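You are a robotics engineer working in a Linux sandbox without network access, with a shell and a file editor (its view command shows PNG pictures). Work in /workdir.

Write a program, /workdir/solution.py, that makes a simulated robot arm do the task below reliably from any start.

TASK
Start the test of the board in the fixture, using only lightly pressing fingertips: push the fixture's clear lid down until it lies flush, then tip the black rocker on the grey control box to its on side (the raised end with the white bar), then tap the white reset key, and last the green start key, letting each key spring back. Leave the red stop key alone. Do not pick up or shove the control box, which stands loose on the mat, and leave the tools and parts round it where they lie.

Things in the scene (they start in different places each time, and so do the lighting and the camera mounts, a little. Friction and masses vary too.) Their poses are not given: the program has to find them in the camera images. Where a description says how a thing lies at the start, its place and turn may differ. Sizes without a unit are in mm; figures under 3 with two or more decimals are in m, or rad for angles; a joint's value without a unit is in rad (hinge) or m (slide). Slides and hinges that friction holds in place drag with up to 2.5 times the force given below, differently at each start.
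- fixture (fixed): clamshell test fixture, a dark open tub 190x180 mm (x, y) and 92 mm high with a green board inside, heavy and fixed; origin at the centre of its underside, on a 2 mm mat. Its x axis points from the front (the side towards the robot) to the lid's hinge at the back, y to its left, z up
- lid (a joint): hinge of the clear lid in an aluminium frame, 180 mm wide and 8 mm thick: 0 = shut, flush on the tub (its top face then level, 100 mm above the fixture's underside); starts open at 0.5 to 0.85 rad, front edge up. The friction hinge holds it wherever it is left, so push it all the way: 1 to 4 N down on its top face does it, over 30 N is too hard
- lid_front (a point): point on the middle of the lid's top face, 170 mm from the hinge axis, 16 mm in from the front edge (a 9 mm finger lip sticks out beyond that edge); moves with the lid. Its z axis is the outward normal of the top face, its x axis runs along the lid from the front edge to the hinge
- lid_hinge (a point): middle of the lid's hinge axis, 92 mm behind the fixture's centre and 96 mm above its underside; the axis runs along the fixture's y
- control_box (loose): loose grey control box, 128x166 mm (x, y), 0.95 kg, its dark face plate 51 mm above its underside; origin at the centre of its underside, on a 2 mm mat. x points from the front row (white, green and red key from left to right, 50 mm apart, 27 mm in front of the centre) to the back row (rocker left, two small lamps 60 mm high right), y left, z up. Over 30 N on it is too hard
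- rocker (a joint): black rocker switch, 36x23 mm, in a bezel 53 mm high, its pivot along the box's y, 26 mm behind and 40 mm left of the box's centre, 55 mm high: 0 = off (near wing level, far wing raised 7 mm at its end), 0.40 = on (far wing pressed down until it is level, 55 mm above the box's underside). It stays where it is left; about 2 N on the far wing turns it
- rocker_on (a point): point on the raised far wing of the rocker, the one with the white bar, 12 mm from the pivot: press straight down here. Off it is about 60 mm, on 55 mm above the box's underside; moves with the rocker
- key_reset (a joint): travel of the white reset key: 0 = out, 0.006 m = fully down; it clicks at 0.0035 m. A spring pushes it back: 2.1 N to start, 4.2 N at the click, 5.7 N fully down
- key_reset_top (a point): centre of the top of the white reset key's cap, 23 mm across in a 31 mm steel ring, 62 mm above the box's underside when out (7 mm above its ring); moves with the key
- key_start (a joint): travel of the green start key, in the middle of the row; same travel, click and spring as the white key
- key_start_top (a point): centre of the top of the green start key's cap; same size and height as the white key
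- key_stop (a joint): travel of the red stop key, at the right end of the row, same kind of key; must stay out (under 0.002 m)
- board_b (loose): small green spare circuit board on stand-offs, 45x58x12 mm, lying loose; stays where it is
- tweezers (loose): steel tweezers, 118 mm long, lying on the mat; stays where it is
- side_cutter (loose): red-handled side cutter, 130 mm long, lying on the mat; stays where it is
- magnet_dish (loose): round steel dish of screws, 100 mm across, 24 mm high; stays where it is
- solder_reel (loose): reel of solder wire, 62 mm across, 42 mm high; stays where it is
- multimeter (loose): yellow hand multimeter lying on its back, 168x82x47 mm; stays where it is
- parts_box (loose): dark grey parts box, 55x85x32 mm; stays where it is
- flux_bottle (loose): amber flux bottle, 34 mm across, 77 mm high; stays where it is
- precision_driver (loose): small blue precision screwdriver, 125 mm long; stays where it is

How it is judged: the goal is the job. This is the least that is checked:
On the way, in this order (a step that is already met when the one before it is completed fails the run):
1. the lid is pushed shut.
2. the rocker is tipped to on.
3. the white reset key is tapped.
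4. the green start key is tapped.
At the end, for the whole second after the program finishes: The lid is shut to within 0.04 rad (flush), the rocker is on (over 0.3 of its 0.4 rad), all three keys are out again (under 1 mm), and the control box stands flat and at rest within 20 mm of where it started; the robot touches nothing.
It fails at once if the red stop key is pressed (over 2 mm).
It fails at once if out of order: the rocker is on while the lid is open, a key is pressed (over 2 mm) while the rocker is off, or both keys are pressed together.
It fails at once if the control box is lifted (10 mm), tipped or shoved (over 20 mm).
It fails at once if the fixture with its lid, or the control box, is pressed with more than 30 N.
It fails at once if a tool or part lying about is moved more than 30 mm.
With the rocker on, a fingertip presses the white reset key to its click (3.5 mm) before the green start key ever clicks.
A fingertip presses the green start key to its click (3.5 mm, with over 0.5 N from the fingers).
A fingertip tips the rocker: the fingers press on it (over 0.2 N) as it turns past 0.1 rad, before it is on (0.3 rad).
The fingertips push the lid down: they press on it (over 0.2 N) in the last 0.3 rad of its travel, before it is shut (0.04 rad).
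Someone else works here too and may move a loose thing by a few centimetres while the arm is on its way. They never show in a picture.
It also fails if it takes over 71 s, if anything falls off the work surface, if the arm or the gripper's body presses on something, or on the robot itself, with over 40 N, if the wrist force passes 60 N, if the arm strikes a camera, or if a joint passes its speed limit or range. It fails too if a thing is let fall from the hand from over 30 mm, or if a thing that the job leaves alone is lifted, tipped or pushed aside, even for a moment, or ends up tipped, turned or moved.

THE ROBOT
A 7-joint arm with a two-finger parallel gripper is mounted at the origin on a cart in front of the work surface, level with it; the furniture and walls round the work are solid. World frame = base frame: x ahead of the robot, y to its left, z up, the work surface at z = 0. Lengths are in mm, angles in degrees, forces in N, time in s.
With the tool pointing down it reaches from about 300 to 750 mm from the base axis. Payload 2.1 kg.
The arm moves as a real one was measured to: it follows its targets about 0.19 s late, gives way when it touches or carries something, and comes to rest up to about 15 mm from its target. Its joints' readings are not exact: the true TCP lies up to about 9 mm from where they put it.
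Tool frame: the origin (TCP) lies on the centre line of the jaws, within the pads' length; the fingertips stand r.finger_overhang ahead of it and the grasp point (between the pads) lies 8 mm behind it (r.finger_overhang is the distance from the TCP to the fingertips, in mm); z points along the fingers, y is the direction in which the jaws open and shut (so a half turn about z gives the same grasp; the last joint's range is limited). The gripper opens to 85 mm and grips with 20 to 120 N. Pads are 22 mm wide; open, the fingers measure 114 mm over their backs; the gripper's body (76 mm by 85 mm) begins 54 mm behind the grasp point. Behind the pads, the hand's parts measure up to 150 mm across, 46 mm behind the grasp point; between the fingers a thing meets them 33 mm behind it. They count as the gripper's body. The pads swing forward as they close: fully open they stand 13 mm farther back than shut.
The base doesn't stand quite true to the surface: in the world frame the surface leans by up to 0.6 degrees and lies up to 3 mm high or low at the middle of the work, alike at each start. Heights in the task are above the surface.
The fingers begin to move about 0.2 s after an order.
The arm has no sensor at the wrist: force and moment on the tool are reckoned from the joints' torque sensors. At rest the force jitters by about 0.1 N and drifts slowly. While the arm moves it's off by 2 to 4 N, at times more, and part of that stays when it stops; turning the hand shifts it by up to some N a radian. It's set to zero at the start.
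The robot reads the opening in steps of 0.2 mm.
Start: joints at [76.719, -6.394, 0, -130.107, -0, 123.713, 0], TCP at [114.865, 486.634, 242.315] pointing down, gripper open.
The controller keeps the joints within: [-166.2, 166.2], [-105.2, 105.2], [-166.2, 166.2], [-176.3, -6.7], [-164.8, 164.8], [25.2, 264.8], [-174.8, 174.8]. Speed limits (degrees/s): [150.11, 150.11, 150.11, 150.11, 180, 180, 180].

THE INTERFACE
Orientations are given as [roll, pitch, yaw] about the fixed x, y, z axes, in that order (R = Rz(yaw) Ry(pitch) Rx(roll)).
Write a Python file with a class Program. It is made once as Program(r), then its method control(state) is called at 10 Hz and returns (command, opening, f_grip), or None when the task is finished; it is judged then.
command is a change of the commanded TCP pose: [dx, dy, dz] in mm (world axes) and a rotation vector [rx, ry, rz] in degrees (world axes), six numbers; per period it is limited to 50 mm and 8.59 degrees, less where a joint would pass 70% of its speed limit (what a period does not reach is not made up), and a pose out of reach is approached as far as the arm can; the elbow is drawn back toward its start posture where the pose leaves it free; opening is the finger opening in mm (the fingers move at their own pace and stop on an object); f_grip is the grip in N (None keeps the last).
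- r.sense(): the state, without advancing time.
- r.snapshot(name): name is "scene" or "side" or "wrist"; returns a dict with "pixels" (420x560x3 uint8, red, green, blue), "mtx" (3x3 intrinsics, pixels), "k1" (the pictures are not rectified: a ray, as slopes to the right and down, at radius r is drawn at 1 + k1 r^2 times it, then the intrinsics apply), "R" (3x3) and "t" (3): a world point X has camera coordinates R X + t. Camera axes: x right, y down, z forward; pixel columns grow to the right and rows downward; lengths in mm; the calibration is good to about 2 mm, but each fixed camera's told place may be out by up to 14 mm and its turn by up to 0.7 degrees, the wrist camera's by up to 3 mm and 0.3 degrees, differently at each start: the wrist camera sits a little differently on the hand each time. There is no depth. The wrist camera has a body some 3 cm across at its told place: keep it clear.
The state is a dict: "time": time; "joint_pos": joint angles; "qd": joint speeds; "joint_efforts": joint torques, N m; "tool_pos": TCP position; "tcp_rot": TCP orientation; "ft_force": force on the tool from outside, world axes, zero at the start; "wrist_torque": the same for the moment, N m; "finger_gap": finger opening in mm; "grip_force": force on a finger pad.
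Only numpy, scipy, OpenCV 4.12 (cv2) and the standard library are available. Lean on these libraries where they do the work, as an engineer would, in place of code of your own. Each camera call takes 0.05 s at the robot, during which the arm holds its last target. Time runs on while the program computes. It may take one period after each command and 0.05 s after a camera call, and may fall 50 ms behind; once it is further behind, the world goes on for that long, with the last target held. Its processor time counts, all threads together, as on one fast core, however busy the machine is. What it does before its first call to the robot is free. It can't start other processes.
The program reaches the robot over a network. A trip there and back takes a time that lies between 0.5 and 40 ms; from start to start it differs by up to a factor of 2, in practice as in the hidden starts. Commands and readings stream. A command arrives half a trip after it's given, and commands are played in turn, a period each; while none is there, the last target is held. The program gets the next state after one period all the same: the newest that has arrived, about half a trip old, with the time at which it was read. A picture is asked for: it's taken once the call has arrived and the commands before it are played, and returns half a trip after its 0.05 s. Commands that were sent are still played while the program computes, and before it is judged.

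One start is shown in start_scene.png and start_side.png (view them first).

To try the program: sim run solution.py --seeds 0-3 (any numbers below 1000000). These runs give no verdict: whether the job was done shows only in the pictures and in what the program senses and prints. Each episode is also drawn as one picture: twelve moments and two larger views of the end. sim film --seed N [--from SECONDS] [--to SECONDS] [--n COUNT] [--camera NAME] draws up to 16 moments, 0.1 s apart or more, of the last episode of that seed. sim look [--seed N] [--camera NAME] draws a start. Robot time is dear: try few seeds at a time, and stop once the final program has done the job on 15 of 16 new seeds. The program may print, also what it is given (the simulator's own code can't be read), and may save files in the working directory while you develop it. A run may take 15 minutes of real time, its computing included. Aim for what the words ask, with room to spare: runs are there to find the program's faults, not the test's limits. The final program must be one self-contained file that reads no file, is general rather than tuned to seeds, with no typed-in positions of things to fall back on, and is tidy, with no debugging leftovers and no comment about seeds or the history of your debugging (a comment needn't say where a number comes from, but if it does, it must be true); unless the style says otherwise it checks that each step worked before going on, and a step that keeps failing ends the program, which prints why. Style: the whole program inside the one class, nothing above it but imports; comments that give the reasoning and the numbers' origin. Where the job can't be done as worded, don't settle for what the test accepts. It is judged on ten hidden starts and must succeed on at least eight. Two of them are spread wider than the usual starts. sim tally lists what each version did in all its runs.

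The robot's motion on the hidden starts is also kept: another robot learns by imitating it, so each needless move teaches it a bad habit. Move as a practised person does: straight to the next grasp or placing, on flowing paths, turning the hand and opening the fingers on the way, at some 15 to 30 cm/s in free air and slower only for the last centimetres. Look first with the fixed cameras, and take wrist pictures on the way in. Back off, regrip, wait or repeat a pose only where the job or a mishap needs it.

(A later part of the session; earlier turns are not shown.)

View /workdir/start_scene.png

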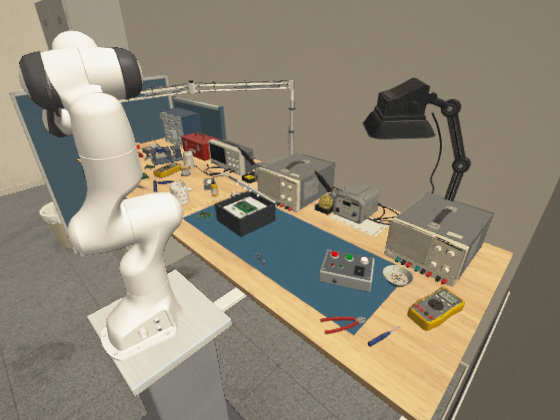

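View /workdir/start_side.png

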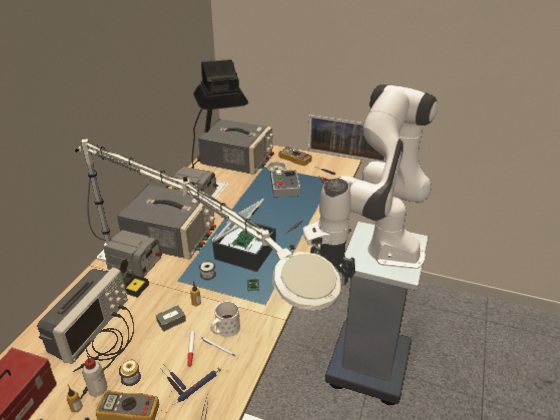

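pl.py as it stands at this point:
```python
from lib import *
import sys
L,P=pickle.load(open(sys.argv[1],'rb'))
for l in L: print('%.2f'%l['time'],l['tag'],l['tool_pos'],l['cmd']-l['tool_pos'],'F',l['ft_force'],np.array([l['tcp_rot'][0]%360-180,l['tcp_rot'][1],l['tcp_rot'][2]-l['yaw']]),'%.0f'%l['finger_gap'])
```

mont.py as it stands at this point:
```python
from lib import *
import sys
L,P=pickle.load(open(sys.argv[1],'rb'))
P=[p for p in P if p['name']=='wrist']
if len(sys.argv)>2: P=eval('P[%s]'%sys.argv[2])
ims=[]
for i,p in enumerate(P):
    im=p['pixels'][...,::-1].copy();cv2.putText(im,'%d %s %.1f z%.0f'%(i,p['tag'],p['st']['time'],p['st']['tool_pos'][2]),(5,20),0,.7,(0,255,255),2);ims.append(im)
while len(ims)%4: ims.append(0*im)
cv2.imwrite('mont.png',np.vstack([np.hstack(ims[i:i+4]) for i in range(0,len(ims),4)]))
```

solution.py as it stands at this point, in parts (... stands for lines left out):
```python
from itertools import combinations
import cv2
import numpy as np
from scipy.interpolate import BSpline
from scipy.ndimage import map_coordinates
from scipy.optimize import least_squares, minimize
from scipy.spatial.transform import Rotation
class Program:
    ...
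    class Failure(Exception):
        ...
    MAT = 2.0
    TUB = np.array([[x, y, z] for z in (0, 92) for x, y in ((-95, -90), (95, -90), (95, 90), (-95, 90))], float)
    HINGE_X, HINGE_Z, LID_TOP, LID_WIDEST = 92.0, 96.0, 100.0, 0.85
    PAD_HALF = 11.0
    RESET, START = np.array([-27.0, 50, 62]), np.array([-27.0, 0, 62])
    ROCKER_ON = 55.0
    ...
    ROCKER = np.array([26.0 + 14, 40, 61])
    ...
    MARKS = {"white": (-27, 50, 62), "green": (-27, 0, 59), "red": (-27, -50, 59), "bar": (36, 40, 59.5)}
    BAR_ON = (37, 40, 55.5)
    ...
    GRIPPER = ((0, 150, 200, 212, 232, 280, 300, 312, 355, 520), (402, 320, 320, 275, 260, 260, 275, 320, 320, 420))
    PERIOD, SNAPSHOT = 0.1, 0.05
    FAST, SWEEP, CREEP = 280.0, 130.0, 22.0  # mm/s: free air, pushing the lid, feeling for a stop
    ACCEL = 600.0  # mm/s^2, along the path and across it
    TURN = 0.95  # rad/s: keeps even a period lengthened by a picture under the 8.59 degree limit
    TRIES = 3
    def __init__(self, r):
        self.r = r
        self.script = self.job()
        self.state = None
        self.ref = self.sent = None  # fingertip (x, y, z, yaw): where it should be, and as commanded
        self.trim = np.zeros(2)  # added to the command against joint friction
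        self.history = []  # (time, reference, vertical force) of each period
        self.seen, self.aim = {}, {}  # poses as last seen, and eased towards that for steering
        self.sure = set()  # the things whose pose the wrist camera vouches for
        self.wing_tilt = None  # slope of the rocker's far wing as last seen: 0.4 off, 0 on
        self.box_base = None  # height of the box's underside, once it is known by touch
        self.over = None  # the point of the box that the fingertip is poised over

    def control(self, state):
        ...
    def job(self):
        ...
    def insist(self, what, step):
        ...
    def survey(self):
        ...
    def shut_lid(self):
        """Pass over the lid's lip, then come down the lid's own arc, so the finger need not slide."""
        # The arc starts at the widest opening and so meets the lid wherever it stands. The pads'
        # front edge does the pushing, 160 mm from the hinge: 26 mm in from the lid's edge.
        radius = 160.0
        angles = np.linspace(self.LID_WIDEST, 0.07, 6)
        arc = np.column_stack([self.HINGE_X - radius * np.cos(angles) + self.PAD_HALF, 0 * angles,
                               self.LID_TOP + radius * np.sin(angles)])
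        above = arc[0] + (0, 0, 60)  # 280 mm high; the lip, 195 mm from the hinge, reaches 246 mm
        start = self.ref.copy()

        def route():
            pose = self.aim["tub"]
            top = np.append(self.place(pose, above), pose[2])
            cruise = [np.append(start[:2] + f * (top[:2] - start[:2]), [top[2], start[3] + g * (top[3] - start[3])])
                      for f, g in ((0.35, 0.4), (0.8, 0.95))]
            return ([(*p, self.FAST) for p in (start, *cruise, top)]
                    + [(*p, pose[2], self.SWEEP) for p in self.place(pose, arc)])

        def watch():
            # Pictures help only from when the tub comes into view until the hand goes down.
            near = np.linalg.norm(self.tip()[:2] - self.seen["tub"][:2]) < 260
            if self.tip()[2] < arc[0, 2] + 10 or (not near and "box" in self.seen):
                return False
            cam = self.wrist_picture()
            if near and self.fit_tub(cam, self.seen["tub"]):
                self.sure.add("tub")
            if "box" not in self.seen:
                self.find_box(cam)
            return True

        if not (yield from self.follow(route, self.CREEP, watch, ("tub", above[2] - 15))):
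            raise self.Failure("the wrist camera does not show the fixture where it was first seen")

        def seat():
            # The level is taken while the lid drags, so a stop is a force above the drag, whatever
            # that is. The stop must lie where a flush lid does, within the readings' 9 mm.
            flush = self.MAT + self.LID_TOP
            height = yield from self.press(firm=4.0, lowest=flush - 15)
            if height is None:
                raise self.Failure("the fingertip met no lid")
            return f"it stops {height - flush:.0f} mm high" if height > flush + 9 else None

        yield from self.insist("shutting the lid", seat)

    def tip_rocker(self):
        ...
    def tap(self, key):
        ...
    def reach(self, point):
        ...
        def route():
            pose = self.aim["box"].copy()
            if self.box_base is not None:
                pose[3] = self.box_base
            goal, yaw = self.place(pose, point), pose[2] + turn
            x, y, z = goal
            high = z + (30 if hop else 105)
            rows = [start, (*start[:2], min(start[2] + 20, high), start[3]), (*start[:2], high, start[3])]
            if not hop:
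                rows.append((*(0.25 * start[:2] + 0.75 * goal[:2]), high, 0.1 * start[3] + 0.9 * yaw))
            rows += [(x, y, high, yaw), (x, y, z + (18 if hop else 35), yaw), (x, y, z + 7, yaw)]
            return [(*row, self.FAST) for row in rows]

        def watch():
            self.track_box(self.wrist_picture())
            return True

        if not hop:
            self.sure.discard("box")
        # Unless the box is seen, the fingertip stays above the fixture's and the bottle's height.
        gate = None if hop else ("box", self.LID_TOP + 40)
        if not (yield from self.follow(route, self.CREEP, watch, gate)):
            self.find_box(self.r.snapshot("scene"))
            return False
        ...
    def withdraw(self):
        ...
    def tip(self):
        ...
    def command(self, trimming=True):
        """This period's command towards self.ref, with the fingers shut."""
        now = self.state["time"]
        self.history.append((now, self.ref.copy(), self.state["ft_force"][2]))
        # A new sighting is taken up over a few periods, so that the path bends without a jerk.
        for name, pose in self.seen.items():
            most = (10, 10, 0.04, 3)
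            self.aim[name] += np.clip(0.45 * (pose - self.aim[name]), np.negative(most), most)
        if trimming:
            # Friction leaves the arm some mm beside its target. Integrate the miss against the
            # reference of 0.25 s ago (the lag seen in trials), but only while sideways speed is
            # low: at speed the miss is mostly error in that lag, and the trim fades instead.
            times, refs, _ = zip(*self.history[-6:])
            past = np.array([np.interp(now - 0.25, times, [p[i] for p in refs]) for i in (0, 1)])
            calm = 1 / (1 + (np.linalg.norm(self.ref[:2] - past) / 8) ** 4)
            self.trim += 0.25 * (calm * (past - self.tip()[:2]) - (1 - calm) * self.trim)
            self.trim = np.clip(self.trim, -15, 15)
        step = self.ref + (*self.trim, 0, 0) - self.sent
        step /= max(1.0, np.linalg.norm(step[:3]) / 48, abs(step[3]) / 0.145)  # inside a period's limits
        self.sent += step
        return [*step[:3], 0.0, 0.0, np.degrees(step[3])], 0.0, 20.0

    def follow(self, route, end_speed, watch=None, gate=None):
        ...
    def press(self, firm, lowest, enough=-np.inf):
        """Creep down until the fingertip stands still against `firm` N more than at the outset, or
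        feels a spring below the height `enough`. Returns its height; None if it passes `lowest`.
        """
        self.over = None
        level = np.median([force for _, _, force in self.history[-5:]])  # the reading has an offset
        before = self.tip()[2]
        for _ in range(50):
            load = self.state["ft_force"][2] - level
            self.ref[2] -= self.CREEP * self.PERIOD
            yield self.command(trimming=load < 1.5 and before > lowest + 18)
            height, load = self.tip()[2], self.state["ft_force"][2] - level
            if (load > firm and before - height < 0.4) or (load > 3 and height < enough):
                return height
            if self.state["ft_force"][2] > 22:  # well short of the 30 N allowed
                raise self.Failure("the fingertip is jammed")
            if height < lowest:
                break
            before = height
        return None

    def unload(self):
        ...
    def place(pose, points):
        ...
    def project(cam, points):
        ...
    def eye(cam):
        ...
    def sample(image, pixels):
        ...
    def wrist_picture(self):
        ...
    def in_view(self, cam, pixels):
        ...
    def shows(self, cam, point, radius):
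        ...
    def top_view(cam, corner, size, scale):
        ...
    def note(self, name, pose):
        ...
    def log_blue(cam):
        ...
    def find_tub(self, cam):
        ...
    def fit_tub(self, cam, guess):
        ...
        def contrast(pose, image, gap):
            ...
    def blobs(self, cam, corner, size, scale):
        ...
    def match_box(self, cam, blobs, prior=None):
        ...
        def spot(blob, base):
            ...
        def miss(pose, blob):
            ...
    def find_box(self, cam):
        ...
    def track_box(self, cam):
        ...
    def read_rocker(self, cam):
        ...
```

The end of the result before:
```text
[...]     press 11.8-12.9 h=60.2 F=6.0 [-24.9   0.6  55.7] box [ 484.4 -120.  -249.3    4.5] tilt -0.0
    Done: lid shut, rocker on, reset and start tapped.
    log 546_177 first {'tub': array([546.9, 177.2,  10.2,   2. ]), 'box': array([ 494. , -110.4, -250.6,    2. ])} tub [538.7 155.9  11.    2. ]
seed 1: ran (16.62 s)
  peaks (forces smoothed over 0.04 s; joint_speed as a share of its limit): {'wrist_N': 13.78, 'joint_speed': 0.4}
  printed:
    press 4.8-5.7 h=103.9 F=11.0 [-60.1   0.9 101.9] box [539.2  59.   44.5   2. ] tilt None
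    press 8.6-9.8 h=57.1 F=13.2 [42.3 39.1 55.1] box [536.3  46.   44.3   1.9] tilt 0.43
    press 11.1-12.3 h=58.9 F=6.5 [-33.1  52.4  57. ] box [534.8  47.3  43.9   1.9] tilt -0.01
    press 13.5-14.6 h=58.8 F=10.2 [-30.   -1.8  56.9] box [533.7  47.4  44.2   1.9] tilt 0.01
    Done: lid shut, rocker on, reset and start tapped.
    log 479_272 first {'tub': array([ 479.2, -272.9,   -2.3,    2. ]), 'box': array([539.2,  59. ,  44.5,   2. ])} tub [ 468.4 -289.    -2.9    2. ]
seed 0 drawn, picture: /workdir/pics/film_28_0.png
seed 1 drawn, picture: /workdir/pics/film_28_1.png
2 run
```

```bash
cd /workdir; python3 pl.py data/r_479_272.pkl; python3 mont.py data/r_479_272.pkl '-20:'
```

View /workdir/mont.png

View /workdir/pics/film_28_1.png

```text
0.00  [114.8 486.3 241.2] [ 1.7 -3.7  0.6] F [0. 0. 0.] [0.  0.1 0.3] 85
0.16  [114.8 486.3 241.2] [  5.8 -12.1   2.2] F [-0.  0. -0.] [0.  0.1 1.3] 85
0.26  [114.8 486.1 241. ] [ 12.1 -25.3   5. ] F [-0.5  0.5  0.2] [0.  0.1 2.9] 85
0.36  [116.3 484.6 240. ] [ 19.6 -42.6   9.6] F [-0.2  1.7 -0.4] [0.  0.3 5. ] 74
0.46  [120.7 479.4 238.8] [ 26.5 -61.2  15.1] F [-0.7  2.  -0. ] [0.1 0.5 7. ] 60
0.56  [128.5 469.4 239.2] [ 30.6 -76.   19.1] F [-0.5  1.6 -0.5] [0.1 0.5 8.4] 45
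0.66  [139.3 453.7 241.8] [ 31.7 -85.3  20.6] F [ 0.3  2.5 -0.6] [0.3 0.5 9.1] 30
0.76  [152.3 432.1 246.7] [ 30.6 -88.6  19.8] F [-0.4  1.8 -1.7] [0.4 0.6 9.3] 14
0.86  [166.  407.  252.9] [ 28.8 -88.5  17.4] F [-1.4  1.2 -0.4] [0.5 0.6 9.4] 0
0.96  [179.1 380.6 259.1] [ 27.7 -87.2  14.7] F [-0.3  0.4 -0.9] [0.5 0.6 9.4] 0
1.06  [191.2 353.9 264.6] [ 27.4 -85.6  12.7] F [-0.9  0.3 -0.2] [0.5 0.6 9.5] 0
1.16  [202.9 327.5 269.1] [ 27.7 -84.3  11.3] F [-0.8  0.3 -0. ] [0.5 0.5 9.5] 0
1.26  [214.5 301.4 272.8] [ 28.1 -83.3  10.3] F [-0.6  0.8 -0. ] [0.5 0.5 9.6] 0
1.36  [226.3 275.5 276.2] [ 28.4 -82.6   9.5] F [-1.8  1.   0.4] [0.5 0.5 9.7] 0
1.46  [238.1 249.7 279.3] [ 28.5 -82.    8.7] F [-2.1  1.  -0.5] [0.5 0.5 9.6] 0
1.56  [249.9 224.  282.2] [ 28.7 -81.5   7.6] F [-0.9  1.1  0.3] [0.5 0.4 9.4] 0
1.66  [261.6 198.5 284.9] [ 29.  -81.2   6.5] F [-1.6  0.5 -0.9] [0.4 0.3 9. ] 0
1.76  [273.3 173.1 287.3] [ 29.4 -81.    5.2] F [-2.2  0.1 -0. ] [0.4 0.1 8.8] 0
1.86  [285.1 147.6 289.3] [ 29.7 -80.8   3.8] F [-2.7  0.7  0.6] [ 0.4 -0.1  8.8] 0
1.96  [296.7 122.1 290.3] [ 30.1 -80.6   2.9] F [-2.3  1.   0.4] [ 0.4 -0.3  8.8] 0
2.06  [306.9  96.3 289.6] [ 31.9 -80.    3.6] F [-2.3  0.  -1.1] [ 0.5 -0.3  8.8] 0
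2.16  [315.7  70.4 289.3] [ 35.2 -79.4   3.9] F [-3.1  0.9 -1.1] [ 0.6 -0.3  8.7] 0
2.26  [324.3  44.8 290.2] [ 38.6 -79.1   3. ] F [-2.1  1.5 -0.9] [ 0.7 -0.4  8.5] 0
2.36  [333.1  19.5 291.6] [ 41.9 -79.1   1.6] F [-2.8  0.6 -0.3] [ 0.9 -0.3  8.2] 0
2.46  [343.4  -5.1 292.8] [ 43.6 -79.7   0.4] F [-3.8 -0.  -0.8] [ 1.  -0.3  7.8] 0
2.56  [354.8 -29.6 293.4] [ 44.3 -80.6  -0.2] F [-2.8  1.3 -0. ] [ 1.  -0.4  7.3] 0
2.66  [366.7 -54.8 293.5] [ 50.5 -93.2  -0.3] F [-3.5  0.3 -0.6] [ 0.9 -0.5  7.8] 0
2.82  [384.2 -94.9 292.9] [ 45.3 -85.3   0.3] F [-3.1  0.1 -0.4] [ 0.2 -0.3  5.3] 0
2.92  [ 394.6 -116.2  292.5] [ 47.1 -93.2   0.7] F [-4.2  1.4 -1.2] [-0.  -0.2  4.1] 0
3.02  [ 406.9 -142.5  293.2] [  52.4 -106.5   -2.5] F [-2.7  1.9  1. ] [ 0.1 -0.3  3.1] 0
3.17  [ 424.5 -189.4  293.5] [ 41.6 -80.3  -7.8] F [-3.2 -0.3  1. ] [ 0.2 -0.3  2. ] 0
3.27  [ 434.6 -213.4  292.7] [ 36.1 -69.8 -14.5] F [-3.5  1.8  0.1] [ 0.5 -0.3  1.8] 0
3.38  [ 445.6 -238.9  291.2] [ 27.5 -51.3 -27.2] F [-3.1  0.7  0.6] [ 0.6 -0.4  1.2] 0
3.53  [ 457.7 -270.7  282.2] [ 15.2 -21.5 -32.3] F [-2.6  0.7 -0.6] [0.2 0.1 0.2] 0
3.63  [ 462.6 -280.9  273.3] [  8.1 -12.4 -38.8] F [-3.3  0.   0.2] [-0.   0.4 -0.1] 0
3.73  [ 465.8 -286.4  261.6] [ -6.5  -5.4 -42. ] F [-3.1  1.3 -0.2] [-0.2  0.6 -0.3] 0
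3.89  [ 467.9 -291.3  241.6] [-19.2   0.9 -32.1] F [-3.2  0.9  1.6] [-0.4  1.1 -0.3] 0
3.99  [ 465.6 -292.9  230. ] [-25.8   3.5 -31.1] F [-3.4  0.4  0.5] [-0.6  1.4 -0.3] 0
4.09  [ 459.4 -292.9  217.5] [-27.1   4.5 -29.9] F [-2.7  1.5  1.9] [-0.5  1.5 -0.4] -0
4.19  [ 451.9 -293.2  206.2] [-25.9   5.4 -30.3] F [-2.9  0.5  2.6] [-0.4  1.5 -0.6] -0
4.29  [ 444.  -292.8  195.6] [-23.2   5.6 -31.9] F [-2.9  2.1  2.3] [-0.2  1.4 -0.8] -0
4.39  [ 437.4 -292.3  185. ] [-20.6   5.7 -33.7] F [-2.2  0.3  1.2] [-0.2  1.2 -0.8] -0
4.49  [ 431.5 -291.8  174. ] [-18.3   5.9 -35.5] F [-0.6 -0.6  1.3] [-0.3  0.9 -0.8] 0
4.59  [ 425.9 -290.6  163.6] [-15.6   5.6 -35.5] F [-2.2 -0.   1.7] [-0.4  0.7 -0.7] 0
4.69  [ 420.4 -289.2  153.4] [-11.9   4.9 -29.2] F [-1.8  0.3  1.7] [-0.5  0.6 -0.5] 0
4.79 press [ 415.7 -287.7  143. ] [ -7.8   3.8 -21. ] F [-1.3  0.4  1.8] [-0.5  0.5 -0.4] 0
4.89 press [ 412.  -286.4  133.7] [ -3.9   2.6 -13.9] F [-2.3 -0.3  1.9] [-0.5  0.6 -0.4] 0
4.99 press [ 409.6 -285.4  127.5] [-1.   1.4 -9.9] F [-2.3 -0.6  1.2] [-0.5  0.8 -0.4] 0
5.09 press [ 408.8 -284.9  124.4] [ 0.7  0.6 -9. ] F [-2.6  0.3  1.9] [-0.5  0.8 -0.4] 0
5.19 press [ 408.7 -284.9  122.8] [ 1.6  0.3 -9.6] F [-2.7  0.7  2.8] [-0.5  0.8 -0.4] 0
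5.29 press [ 408.6 -284.9  121.5] [  2.5  -0.  -10.5] F [-3.2  1.   2.5] [-0.4  0.8 -0.4] 0
5.39 press [ 408.6 -284.9  119.7] [  3.5  -0.3 -10.9] F [-3.5  0.6  2.7] [-0.4  0.8 -0.4] 0
5.49 press [ 408.5 -284.9  117.5] [  4.4  -0.6 -10.9] F [-4.1  0.3  2.4] [-0.3  0.9 -0.4] 0
5.59 press [ 408.5 -284.9  115. ] [  4.4  -0.6 -10.6] F [-7.1  1.2 11.1] [-0.3  0.9 -0.4] 0
5.69 move [ 408.6 -285.   114.9] [ 5.2 -0.8  3.3] F [-9.6  2.8 11. ] [-0.2  0.9 -0.4] -0
5.79 move [ 408.5 -285.   114.9] [ 6.2 -1.  12.6] F [-9.5  2.7 12.4] [-0.2  0.8 -0.4] -0
5.89 move [ 408.7 -285.   115.2] [ 6.9 -1.3 34.3] F [-7.5  1.7  3.2] [-0.1  0.8 -0.4] -0
6.06 move [ 412.7 -285.5  117.9] [ 2.7 -0.8 40.4] F [-3.4  1.  -0.5] [-0.2  0.4 -0.2] 0
6.16 move [ 416.2 -285.8  123.3] [-0.4  4.1 40.7] F [-4.6  1.1 -2.1] [-0.2  0.1  0.5] 0
6.26 move [ 419.4 -285.9  134.5] [ 2.2 24.5 36.7] F [-4.   1.4 -0.8] [-0.1 -0.2  3.2] 0
6.42 move [ 421.6 -284.3  152.7] [ 6.2 43.9 21.9] F [-4.1  0.8 -0.1] [ 0.1 -0.7  5.7] 0
6.52 move [ 423.5 -278.5  160.2] [12.3 64.2 16.7] F [-4.2 -1.1 -0.1] [ 0.3 -0.8  7.8] 0
6.62 move [ 429.3 -264.5  165.8] [18.9 90.3 12.8] F [-4.1 -0.4  0.2] [ 0.4 -0.7 10.8] 0
6.78 move [ 442.  -230.   170.5] [14.6 82.5  8.4] F [-3.5  1.5  0.2] [ 0.5 -0.6 10.5] 0
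6.88 move [ 449.6 -206.   171.8] [15.3 85.2  7.2] F [-4.3 -1.   0. ] [ 0.6 -0.5 10.9] 0
6.97 move [ 458.6 -176.6  172.5] [18.9 95.9  6.5] F [-3.6  1.1  0.2] [ 0.7 -0.4 12.3] 0
7.13 move [ 471.6 -130.4  173.3] [14.3 76.4  5.7] F [-4.4  2.4  0.7] [ 0.6 -0.4 10.9] 0
7.23 move [ 477.4 -107.2  173.4] [17.  79.8  5.6] F [-3.9  0.4 -0.2] [ 0.6 -0.3 10.7] 0
7.33 move [482.7 -80.2 173.4] [24.4 92.9  5.6] F [-4.2  1.1  0. ] [ 0.5 -0.3 11.4] 0
7.49 move [490.8 -36.5 175.5] [22.8 71.7  2.6] F [-4.5  3.5  0.8] [ 0.6 -0.5  9.2] 0
7.59 move [496.  -13.7 177.4] [24.7 72.7  0.3] F [-4.   1.1 -0.5] [ 0.7 -0.7  7.8] 0
7.69 move [503.1  12.3 178.6] [26.3 74.9 -6.7] F [-4.6  2.5 -0.1] [ 1.  -0.7  6.1] 0
7.86 move [513.7  52.9 177.8] [ 19.7  44.2 -14.3] F [-4.2  2.4  0.2] [ 1.2 -0.4  3.7] 0
7.96 move [518.7  69.9 175.7] [ 17.   32.7 -23.7] F [-3.6  1.5  1. ] [ 1.2 -0.3  2.8] 0
8.06 move [523.2  85.6 171.3] [ 13.7  18.4 -45.2] F [-4.8  3.8  0.7] [ 1.  -0.1  1.8] 0
8.22 move [525.6 100.8 158.2] [ 14.2   3.3 -52.1] F [-4.4  3.8 -0.7] [0.1 0.6 1. ] 0
8.32 move [527.3 103.8 146.9] [ 14.9   0.  -55.4] F [-4.3  2.3  1.3] [-0.1  0.7  0.8] 0
8.42 move [529.8 104.4 130.3] [ 14.2  -1.  -49.7] F [-4.6  3.5  0.7] [-0.1  0.7  0.6] 0
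8.57 press [532.  103.1 100. ] [ 13.3   0.1 -21.4] F [-4.2  2.2 -1.1] [-0.3  1.   0.4] 0
8.73 press [533.6 102.1  81. ] [12.6  1.1 -4.7] F [-4.   2.9 -0.6] [-0.5  1.3  0.3] 0
8.83 press [535.1 102.2  76.4] [11.6  1.2 -2.2] F [-5.2  2.7  0.6] [-0.5  1.4  0.2] 0
8.93 press [536.7 102.3  75.4] [10.   1.1 -3.4] F [-5.8  2.6  1.2] [-0.5  1.3  0.2] -0
9.03 press [537.8 102.4  75.5] [ 8.7  1.  -5.8] F [-5.   2.7  0.2] [-0.4  1.2  0.3] -0
9.13 press [538.4 102.5  75.1] [ 8.1  0.9 -7.5] F [-5.9  2.1  3. ] [-0.4  1.1  0.3] -0
9.23 press [538.5 102.6  74.7] [ 8.1  0.8 -9.3] F [-5.6  2.3  3.4] [-0.5  1.   0.3] -0
9.33 press [538.6 102.7  74. ] [  7.9   0.7 -10.9] F [-5.9  3.2  3.6] [-0.5  0.9  0.4] -0
9.43 press [538.9 103.   72.7] [  7.7   0.4 -11.8] F [-5.7  2.7  3.4] [-0.5  0.9  0.4] -0
9.53 press [539.1 103.3  70.9] [  7.4   0.2 -12.1] F [-5.5  3.4  3.8] [-0.4  0.8  0.4] -0
9.63 press [539.2 103.4  68.7] [  7.3  -0.  -12.1] F [-5.7  3.3  4.6] [-0.4  0.8  0.5] -0
9.73 press [539.4 103.5  68.1] [  7.1  -0.1 -13.8] F [-9.4  3.  11.9] [-0.4  0.7  0.5] 0
9.83 move [539.4 103.5  68.1] [ 6.6 -0.3  3.3] F [-10.2   2.9  13.2] [-0.5  0.7  0.5] 0
9.93 move [539.4 103.5  68. ] [ 6.  -0.5 12.6] F [-10.6   2.8  14.2] [-0.5  0.6  0.5] 0
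10.03 move [539.6 103.5  68.4] [ 5.1 -0.8 28.4] F [-8.4  2.6  4.2] [-0.5  0.5  0.6] 0
10.19 move [542.8 102.6  70.7] [-3.  -2.3 30.7] F [-3.4  3.   0. ] [-0.3  0.3  0.5] 0
10.29 move [545.9 102.1  75.1] [-16.8  -8.4  29.1] F [-4.1  2.9 -1.2] [ 0.  -0.   0.4] 0
10.39 move [547.3 101.1  82.9] [-41.7 -23.7  22. ] F [-4.3  2.8 -0.5] [ 0.2 -0.3  0.3] 0
10.56 move [543.7  96.7  94.8] [-51.3 -28.1   8.9] F [-3.7  3.5 -0.2] [ 0.2 -0.6 -0. ] 0
10.66 move [534.5  90.8  97.1] [-49.7 -27.3   3.9] F [-2.6  3.3  0.6] [-0.1 -0.5 -0.2] 0
10.76 move [517.9  80.7  96.4] [-35.  -18.   -7.5] F [-3.7  2.7 -0.6] [-0.9 -0.1 -0.2] 0
10.92 move [495.4  66.9  95.4] [-16.2  -4.3 -12.9] F [-4.7  2.9 -0.6] [-1.5  0.3 -0.1] 0
11.02 move [488.3  63.5  93.5] [-11.   -0.6 -11.4] F [-3.4  3.2  0.9] [-1.4  0.2 -0. ] 0
11.12 press [483.4  62.8  88.1] [-6.7  0.5 -8.2] F [-3.9  3.2 -0.5] [-1.3  0.1  0. ] 0
11.28 press [476.7  62.2  81.5] [ 0.   1.2 -3.9] F [-4.5  2.  -0.2] [-1.3  0.2  0.1] 0
11.38 press [475.4  62.1  80.2] [ 1.3  1.2 -4.7] F [-3.3  2.6  0.2] [-1.3  0.2  0. ] 0
11.47 press [475.1  62.1  79.6] [ 1.7  1.2 -6.3] F [-3.2  2.1  0.7] [-1.2  0.1  0. ] 0
11.57 press [475.   62.1  78.7] [ 1.8  1.2 -7.7] F [-3.3  2.5  0.4] [-1.1  0.1  0. ] 0
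11.68 press [474.8  62.2  77.2] [ 1.9  1.1 -8.3] F [-3.9  2.2  0.1] [-1.1  0.1  0. ] 0
11.78 press [474.8  62.2  75.2] [ 1.9  1.1 -8.6] F [-5.3  2.7  1.7] [-1.   0.1  0. ] -0
11.88 press [474.8  62.2  74.1] [ 2.   1.1 -9.7] F [-5.5  2.   3. ] [-1.   0.1  0. ] -0
11.97 press [474.8  62.2  73.4] [  2.    1.1 -11.1] F [-5.4  2.1  3.9] [-1.   0.1  0. ] -0
12.07 press [474.8  62.2  72.4] [  2.    1.1 -12.4] F [-5.4  2.   4.7] [-1.   0.1  0. ] -0
12.18 press [474.8  62.2  71.2] [  2.    1.1 -13.4] F [-5.6  2.4  5. ] [-0.9  0.1  0. ] -0
12.28 move [474.7  62.2  69.9] [3.6 1.7 3.3] F [-6.4  2.8  6.5] [-0.9  0.   0. ] -0
12.38 move [474.8  62.2  69.5] [ 5.1  2.2 13. ] F [-9.2  2.1 12.8] [-0.9  0.   0. ] -0
12.47 move [475.   62.3  70. ] [ 6.4  2.6 28.3] F [-9.3  2.1  6.9] [-0.8  0.  -0. ] -0
12.63 move [475.7  62.4  73.6] [10.1 -0.3 29. ] F [-8.3  3.2  4.1] [-0.7 -0.1 -0.1] -0
12.73 move [478.   62.6  79. ] [15.5 -9.1 25.8] F [-5.2  3.   0. ] [-0.4 -0.3 -0.1] -0
12.83 move [482.7  62.4  87.1] [ 26.9 -26.1  17.2] F [-3.4  2.7 -0.5] [-0.1 -0.6 -0.2] 0
12.99 move [491.4  56.9  97.5] [ 23.8 -27.    3.9] F [-4.5  2.   0.2] [ 0.1 -0.9 -0.2] 0
13.09 move [497.2  50.1 101.6] [ 19.8 -22.4  -6.6] F [-4.9  4.6 -0.4] [ 0.2 -1.  -0.2] 0
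13.19 move [504.7  39.8 104.2] [ 14.1 -14.1 -21.6] F [-5.7  3.   0.8] [ 0.3 -1.2 -0.3] 0
13.36 move [512.1  27.3  99.8] [  7.1  -1.1 -17.7] F [-3.8  2.1  1.2] [ 0.2 -1.1 -0.4] 0
13.46 press [512.   25.3  93.4] [  7.8   1.8 -13.5] F [-3.9  3.5  1.6] [-0.3 -0.7 -0.4] 0
13.62 press [510.7  25.2  83.2] [10.1  2.8 -5.5] F [-4.9  2.8 -0.4] [-1.  -0.1 -0.4] 0
13.72 press [511.3  25.2  80.2] [ 9.6  2.8 -4.7] F [-4.5  3.3  0. ] [-1.2  0.  -0.4] 0
13.82 press [512.3  25.3  78.8] [ 8.6  2.8 -5.5] F [-3.6  3.2 -0.4] [-1.2  0.  -0.4] 0
13.92 press [513.2  25.3  77.7] [ 7.7  2.7 -6.6] F [-4.7  3.7 -0.7] [-1.1  0.  -0.4] 0
14.02 press [513.5  25.3  76.1] [ 7.4  2.7 -7.3] F [-4.4  3.3  0.7] [-1.1  0.  -0.4] 0
14.12 press [513.6  25.4  75. ] [ 7.3  2.7 -8.3] F [-5.4  3.3  3. ] [-1.1  0.  -0.4] -0
14.22 press [513.6  25.4  74.4] [  7.3   2.7 -10. ] F [-5.3  3.5  3.5] [-1.1  0.  -0.4] -0
14.32 press [513.6  25.4  73.6] [  7.3   2.7 -11.4] F [-6.3  3.2  3.9] [-1.1  0.  -0.4] -0
14.42 press [513.6  25.4  72.4] [  7.3   2.6 -12.4] F [-6.8  2.9  4.5] [-1.1  0.  -0.4] -0
14.52 press [513.6  25.4  71.1] [  7.3   2.6 -13.2] F [-7.2  2.9  5.1] [-1.1  0.  -0.4] -0
14.62 move [513.6  25.4  69.8] [7.6 3.5 3.3] F [-7.9  3.  10.2] [-1.1  0.  -0.4] -0
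14.72 move [513.7  25.4  69.8] [ 7.9  4.4 12.6] F [-9.2  2.9 10.9] [-1.1  0.  -0.4] -0
14.82 move [513.9  25.4  70.1] [ 7.9  5.2 27.6] F [-9.7  3.1  5.6] [-1.1 -0.  -0.4] -0
14.92 move [514.6  25.5  71.9] [ 7.3  6.1 42.7] F [-9.9  3.8  4.1] [-1.  -0.1 -0.4] -0
15.02 move [516.7  25.6  77.7] [ 4.8  6.7 47.6] F [-4.9  1.8 -1.3] [-0.8 -0.3 -0.4] -0
15.12 move [521.6  26.3  88.6] [-1.9  6.7 41.2] F [-5.3  1.7 -0.4] [-0.4 -0.6 -0.3] 0
15.22 move [525.   27.1 102.5] [-7.9  6.4 27.3] F [-3.9  2.8 -1.2] [-0.2 -0.7 -0.3] 0
15.32 move [526.1  27.8 115.3] [-9.   5.6 14.5] F [-3.3  2.6 -0.6] [-0.1 -0.9 -0.2] 0
```

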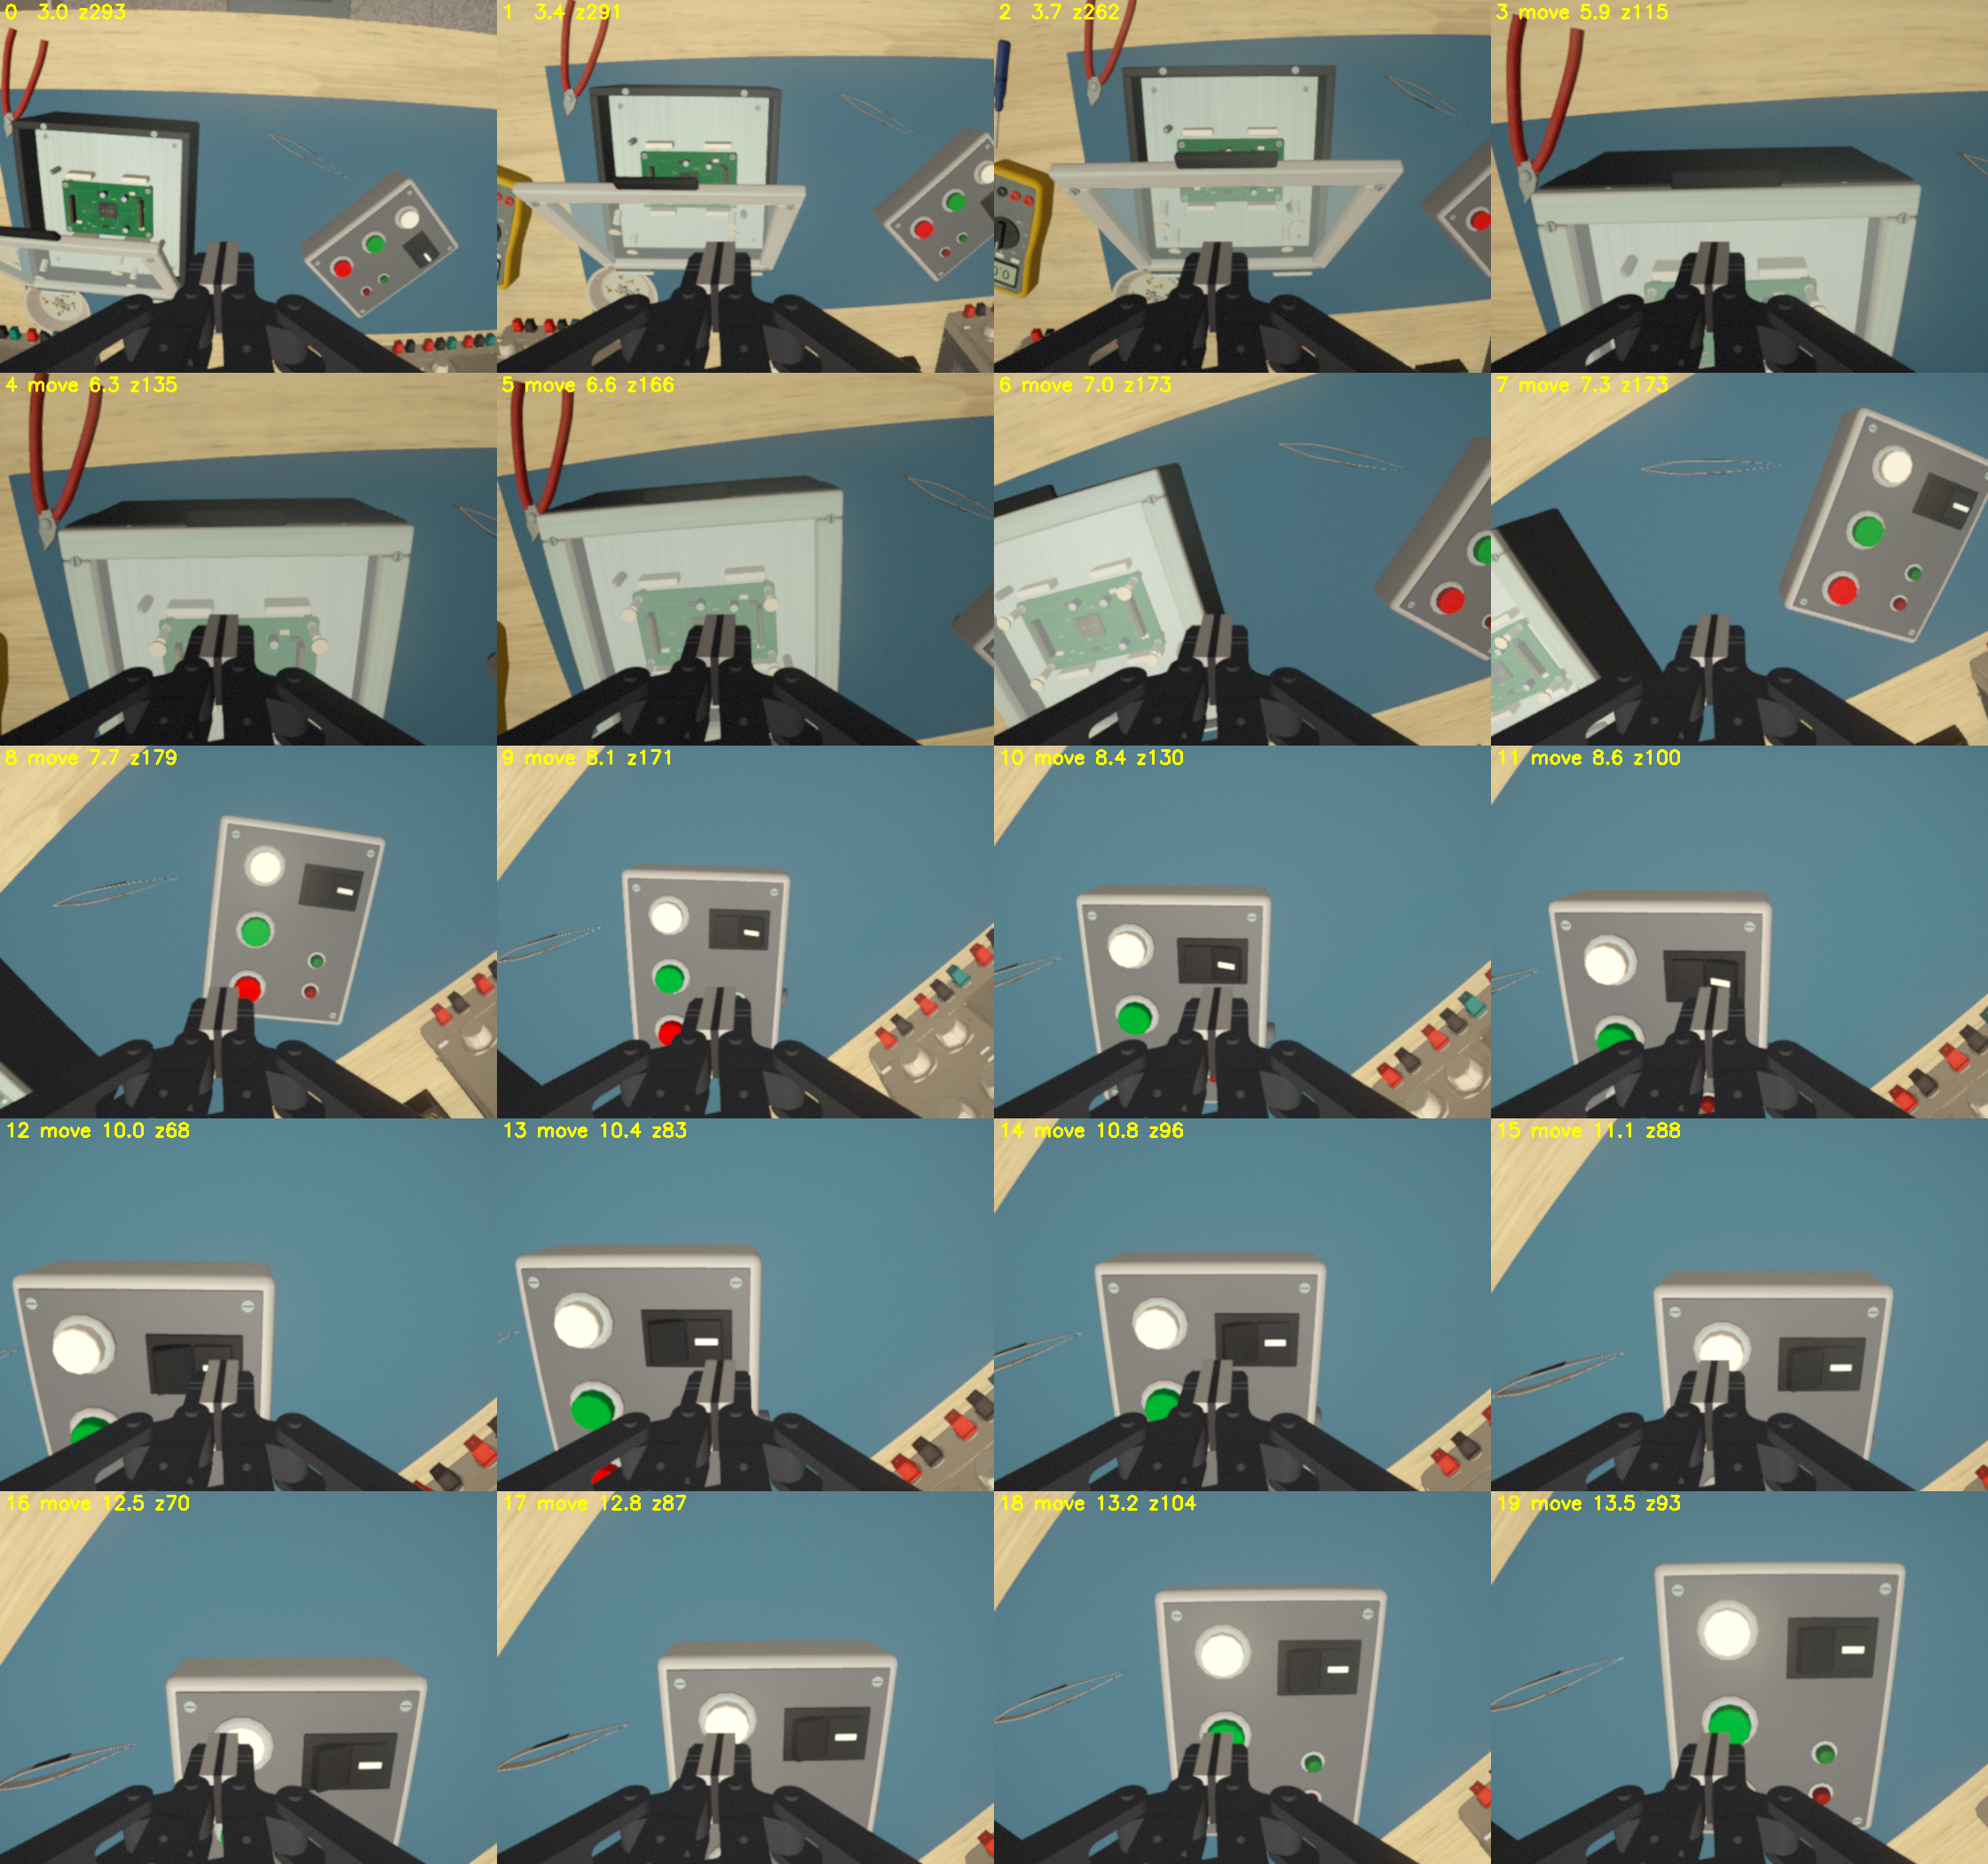

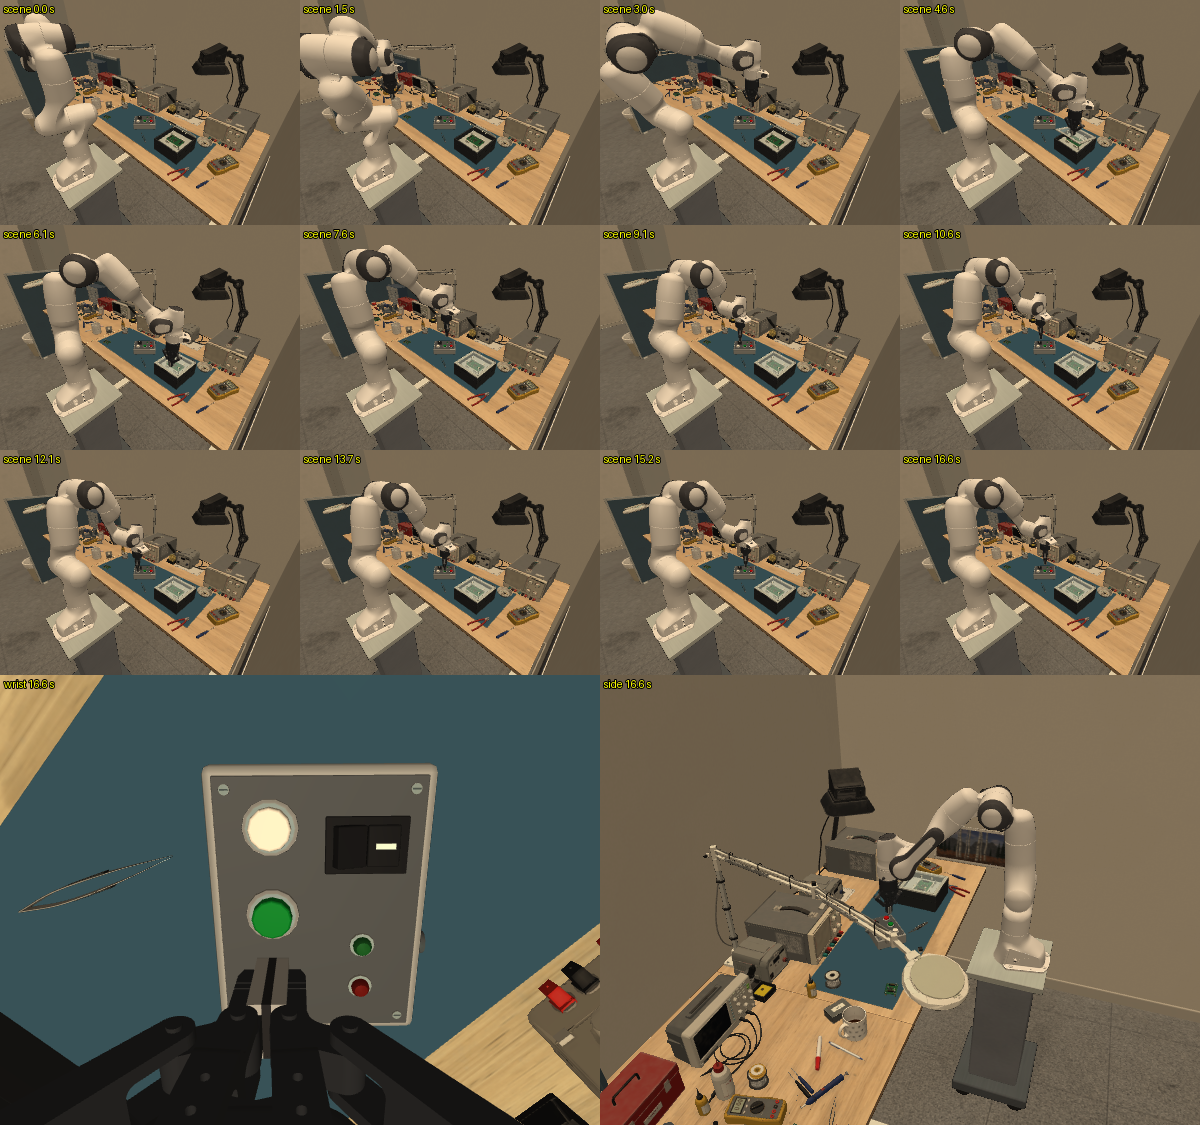

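```bash
cd /workdir; python3 - <<'E'
s=open('solution.py').read()
a=s.index('            # Friction leaves the arm some');b=s.index('        step = self.ref + (*self.trim')
s=s[:a]+'''            # Friction leaves the arm some mm beside its target. The miss is integrated only on the
            # way straight down, and against the reference of three periods ago (the lag seen in
            # trials). Elsewhere it is mostly lag, or friction the other way, and the trim fades.
            past = self.history[-4:][0][1]
            sideways = np.linalg.norm(self.ref[:2] - self.history[-5:][0][1][:2])
            if sideways < 8 and self.ref[2] <= past[2]:
                self.trim = np.clip(self.trim + 0.25 * (past[:2] - self.tip()[:2]), -15, 15)
            else:
                self.trim *= 0.6
'''+s[b:]
s=s.replace('''        now = self.state["time"]
        self.history.append((now, self.ref.copy(), self.state["ft_force"][2]))''','''        self.history.append((self.state["ft_force"][2], self.ref.copy()))''')
s=s.replace('# (time, reference, vertical force) of each period','# (vertical force, reference) of each period').replace('for _, _, force in','for force, _ in')
s=s.replace('np.linspace(self.LID_WIDEST, 0.07, 6)','np.linspace(self.LID_WIDEST, 0.08, 6)')
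s=s.replace('(x, y, z + 7, yaw)]','(x, y, z + (7 if hop else 11), yaw)]')
s=s.replace('''        def watch():
            self.track_box(self.wrist_picture())
            return True
''','''        def watch():
            if np.linalg.norm(self.tip()[:2] - self.seen["box"][:2]) > 240:  # not yet in view
                return False
            self.track_box(self.wrist_picture())
            return True
''')
open('solution.py','w').write(s)
E
cat solution.py tail.py > dbg.py; sim run dbg.py --seeds 10-15 | grep -v drawn
```

```text
seed 10: ran (17.07 s)
  peaks (forces smoothed over 0.04 s; joint_speed as a share of its limit): {'wrist_N': 11.09, 'joint_speed': 0.25}
  printed:
    press 4.6-5.6 h=103.4 F=10.9 [-57.5  -0.3 101.4] box [533.5 279.1 -45.9   2. ] tilt None
    press 9.0-10.1 h=56.0 F=10.6 [43.4 40.6 59.2] box [518.5 247.6 -46.2  -3.2] tilt 0.48
    press 11.3-12.6 h=57.1 F=6.2 [-24.7  46.9  58. ] box [519.8 248.2 -45.7  -0.9] tilt 0.03
    press 13.8-15.1 h=57.2 F=11.3 [-26.9  -2.8  57.5] box [519.4 248.4 -45.5  -0.3] tilt 0.01
    Done: lid shut, rocker on, reset and start tapped.
    log 543_170 first {'tub': array([ 543.5, -170.4,   -0.2,    2. ]), 'box': array([533.5, 279.1, -45.9,   2. ])} tub [ 522.1 -200.8    0.4    2. ]
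seed 11: ran (17.16 s)
  peaks (forces smoothed over 0.04 s; joint_speed as a share of its limit): {'wrist_N': 13.75, 'joint_speed': 0.33}
  printed:
    press 4.8-6.0 h=103.7 F=13.1 [-57.5   1.7 101.7] box [ 494.8  131.1 -220.2    2. ] tilt None
    press 9.1-10.4 h=57.1 F=14.0 [41.2 40.  58.5] box [ 520.1  140.4 -220.5   -1.4] tilt 0.44
    press 11.7-12.8 h=58.8 F=6.1 [-23.6  54.2  60.2] box [ 520.2  139.1 -220.3   -1.4] tilt 0.02
    press 14.0-15.2 h=58.9 F=7.6 [-25.4   4.6  60.3] box [ 518.6  139.1 -220.2   -1.5] tilt 0.03
    Done: lid shut, rocker on, reset and start tapped.
    log 527_251 first {'tub': array([ 527.1, -251.3,    6.8,    2. ]), 'box': array([ 494.8,  131.1, -220.2,    2. ])} tub [ 537.2 -258.4    6.8    2. ]
seed 12: ran (18.07 s)
  peaks (forces smoothed over 0.04 s; joint_speed as a share of its limit): {'wrist_N': 12.69, 'joint_speed': 0.28}
  printed:
    press 4.6-5.8 h=103.2 F=11.8 [-58.1   0.6 101.2] box [ 576.9  238.8 -222.2    2. ] tilt None
    press 9.3-10.7 h=56.3 F=10.5 [40.7 41.3 53. ] box [ 586.5  240.6 -220.6    3.3] tilt 0.43
    press 12.4-13.6 h=57.7 F=9.9 [-26.   50.4  54.4] box [ 586.5  240.6 -220.6    3.3] tilt -0.01
    press 14.8-16.1 h=57.5 F=10.8 [-24.7   5.5  54.1] box [ 585.2  239.4 -220.7    3.3] tilt -0.04
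    Done: lid shut, rocker on, reset and start tapped.
    log 531_191 first {'tub': array([ 531.2, -191.2,   -5. ,    2. ]), 'box': array([ 576.9,  238.8, -222.2,    2. ])} tub [ 536.3 -203.1   -6.5    2. ]
seed 13: ran (16.21 s)
  peaks (forces smoothed over 0.04 s; joint_speed as a share of its limit): {'wrist_N': 11.13, 'joint_speed': 0.43}
  printed:
    press 4.4-5.5 h=102.5 F=9.8 [-58.1  -0.7 100.5] box [551.9 184.   25.    2. ] tilt None
    press 8.2-9.5 h=56.4 F=7.3 [42.  39.2 54.8] box [555.5 171.9  23.4   1.6] tilt 0.45
    press 10.7-11.9 h=58.3 F=6.2 [-30.3  48.9  56.7] box [554.2 172.7  22.8   1.6] tilt -0.01
    press 13.1-14.2 h=58.1 F=8.3 [-32.7  -2.6  56.5] box [553.4 173.1  23.2   1.6] tilt 0.01
    Done: lid shut, rocker on, reset and start tapped.
    log 567_74 first {'tub': array([567.3, -75. , -25.1,   2. ]), 'box': array([551.9, 184. ,  25. ,   2. ])} tub [563.5 -90.3 -25.1   2. ]
seed 14: ran (16.76 s)
  peaks (forces smoothed over 0.04 s; joint_speed as a share of its limit): {'wrist_N': 11.43, 'joint_speed': 0.42}
  printed:
    press 4.6-5.7 h=103.3 F=9.1 [-57.    0.1 101.3] box [ 558.3  250.7 -135.5    2. ] tilt None
    press 8.5-9.7 h=56.9 F=9.6 [40.3 41.7 55.9] box [ 557.4  214.  -135.6    1. ] tilt 0.42
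    press 11.3-12.4 h=58.9 F=5.3 [-24.9  49.9  57.9] box [ 558.3  213.4 -135.4    1. ] tilt -0.0
    press 13.6-14.8 h=58.8 F=4.6 [-23.3  -0.6  57.6] box [ 558.9  213.5 -135.3    1.3] tilt 0.01
    Done: lid shut, rocker on, reset and start tapped.
    log 563_157 first {'tub': array([ 563.7, -157.4,    4.6,    2. ]), 'box': array([ 558.3,  250.7, -135.5,    2. ])} tub [ 553.8 -192.1    4.7    2. ]
seed 15: ran (16.56 s)
  peaks (forces smoothed over 0.04 s; joint_speed as a share of its limit): {'wrist_N': 12.63, 'joint_speed': 0.48}
  printed:
    press 3.8-4.9 h=101.1 F=8.7 [-58.4  -0.2  99.1] box [ 585.3 -210.7 -189.8    2. ] tilt None
    press 7.8-9.2 h=59.7 F=12.1 [39.3 39.5 52.1] box [ 587.7 -214.3 -189.9    7.6] tilt 0.45
    press 10.8-12.1 h=60.9 F=7.3 [-25.7  49.4  53.3] box [ 590.  -214.  -189.7    7.6] tilt 0.01
    press 13.4-14.6 h=60.5 F=7.1 [-24.7  -2.7  53. ] box [ 589.3 -213.7 -189.8    7.6] tilt -0.0
    Done: lid shut, rocker on, reset and start tapped.
    log 576_188 first {'tub': array([576.5, 188.3,   2.9,   2. ]), 'box': array([ 585.3, -210.7, -189.8,    2. ])} tub [581.  179.4   2.2   2. ]
6 run
```

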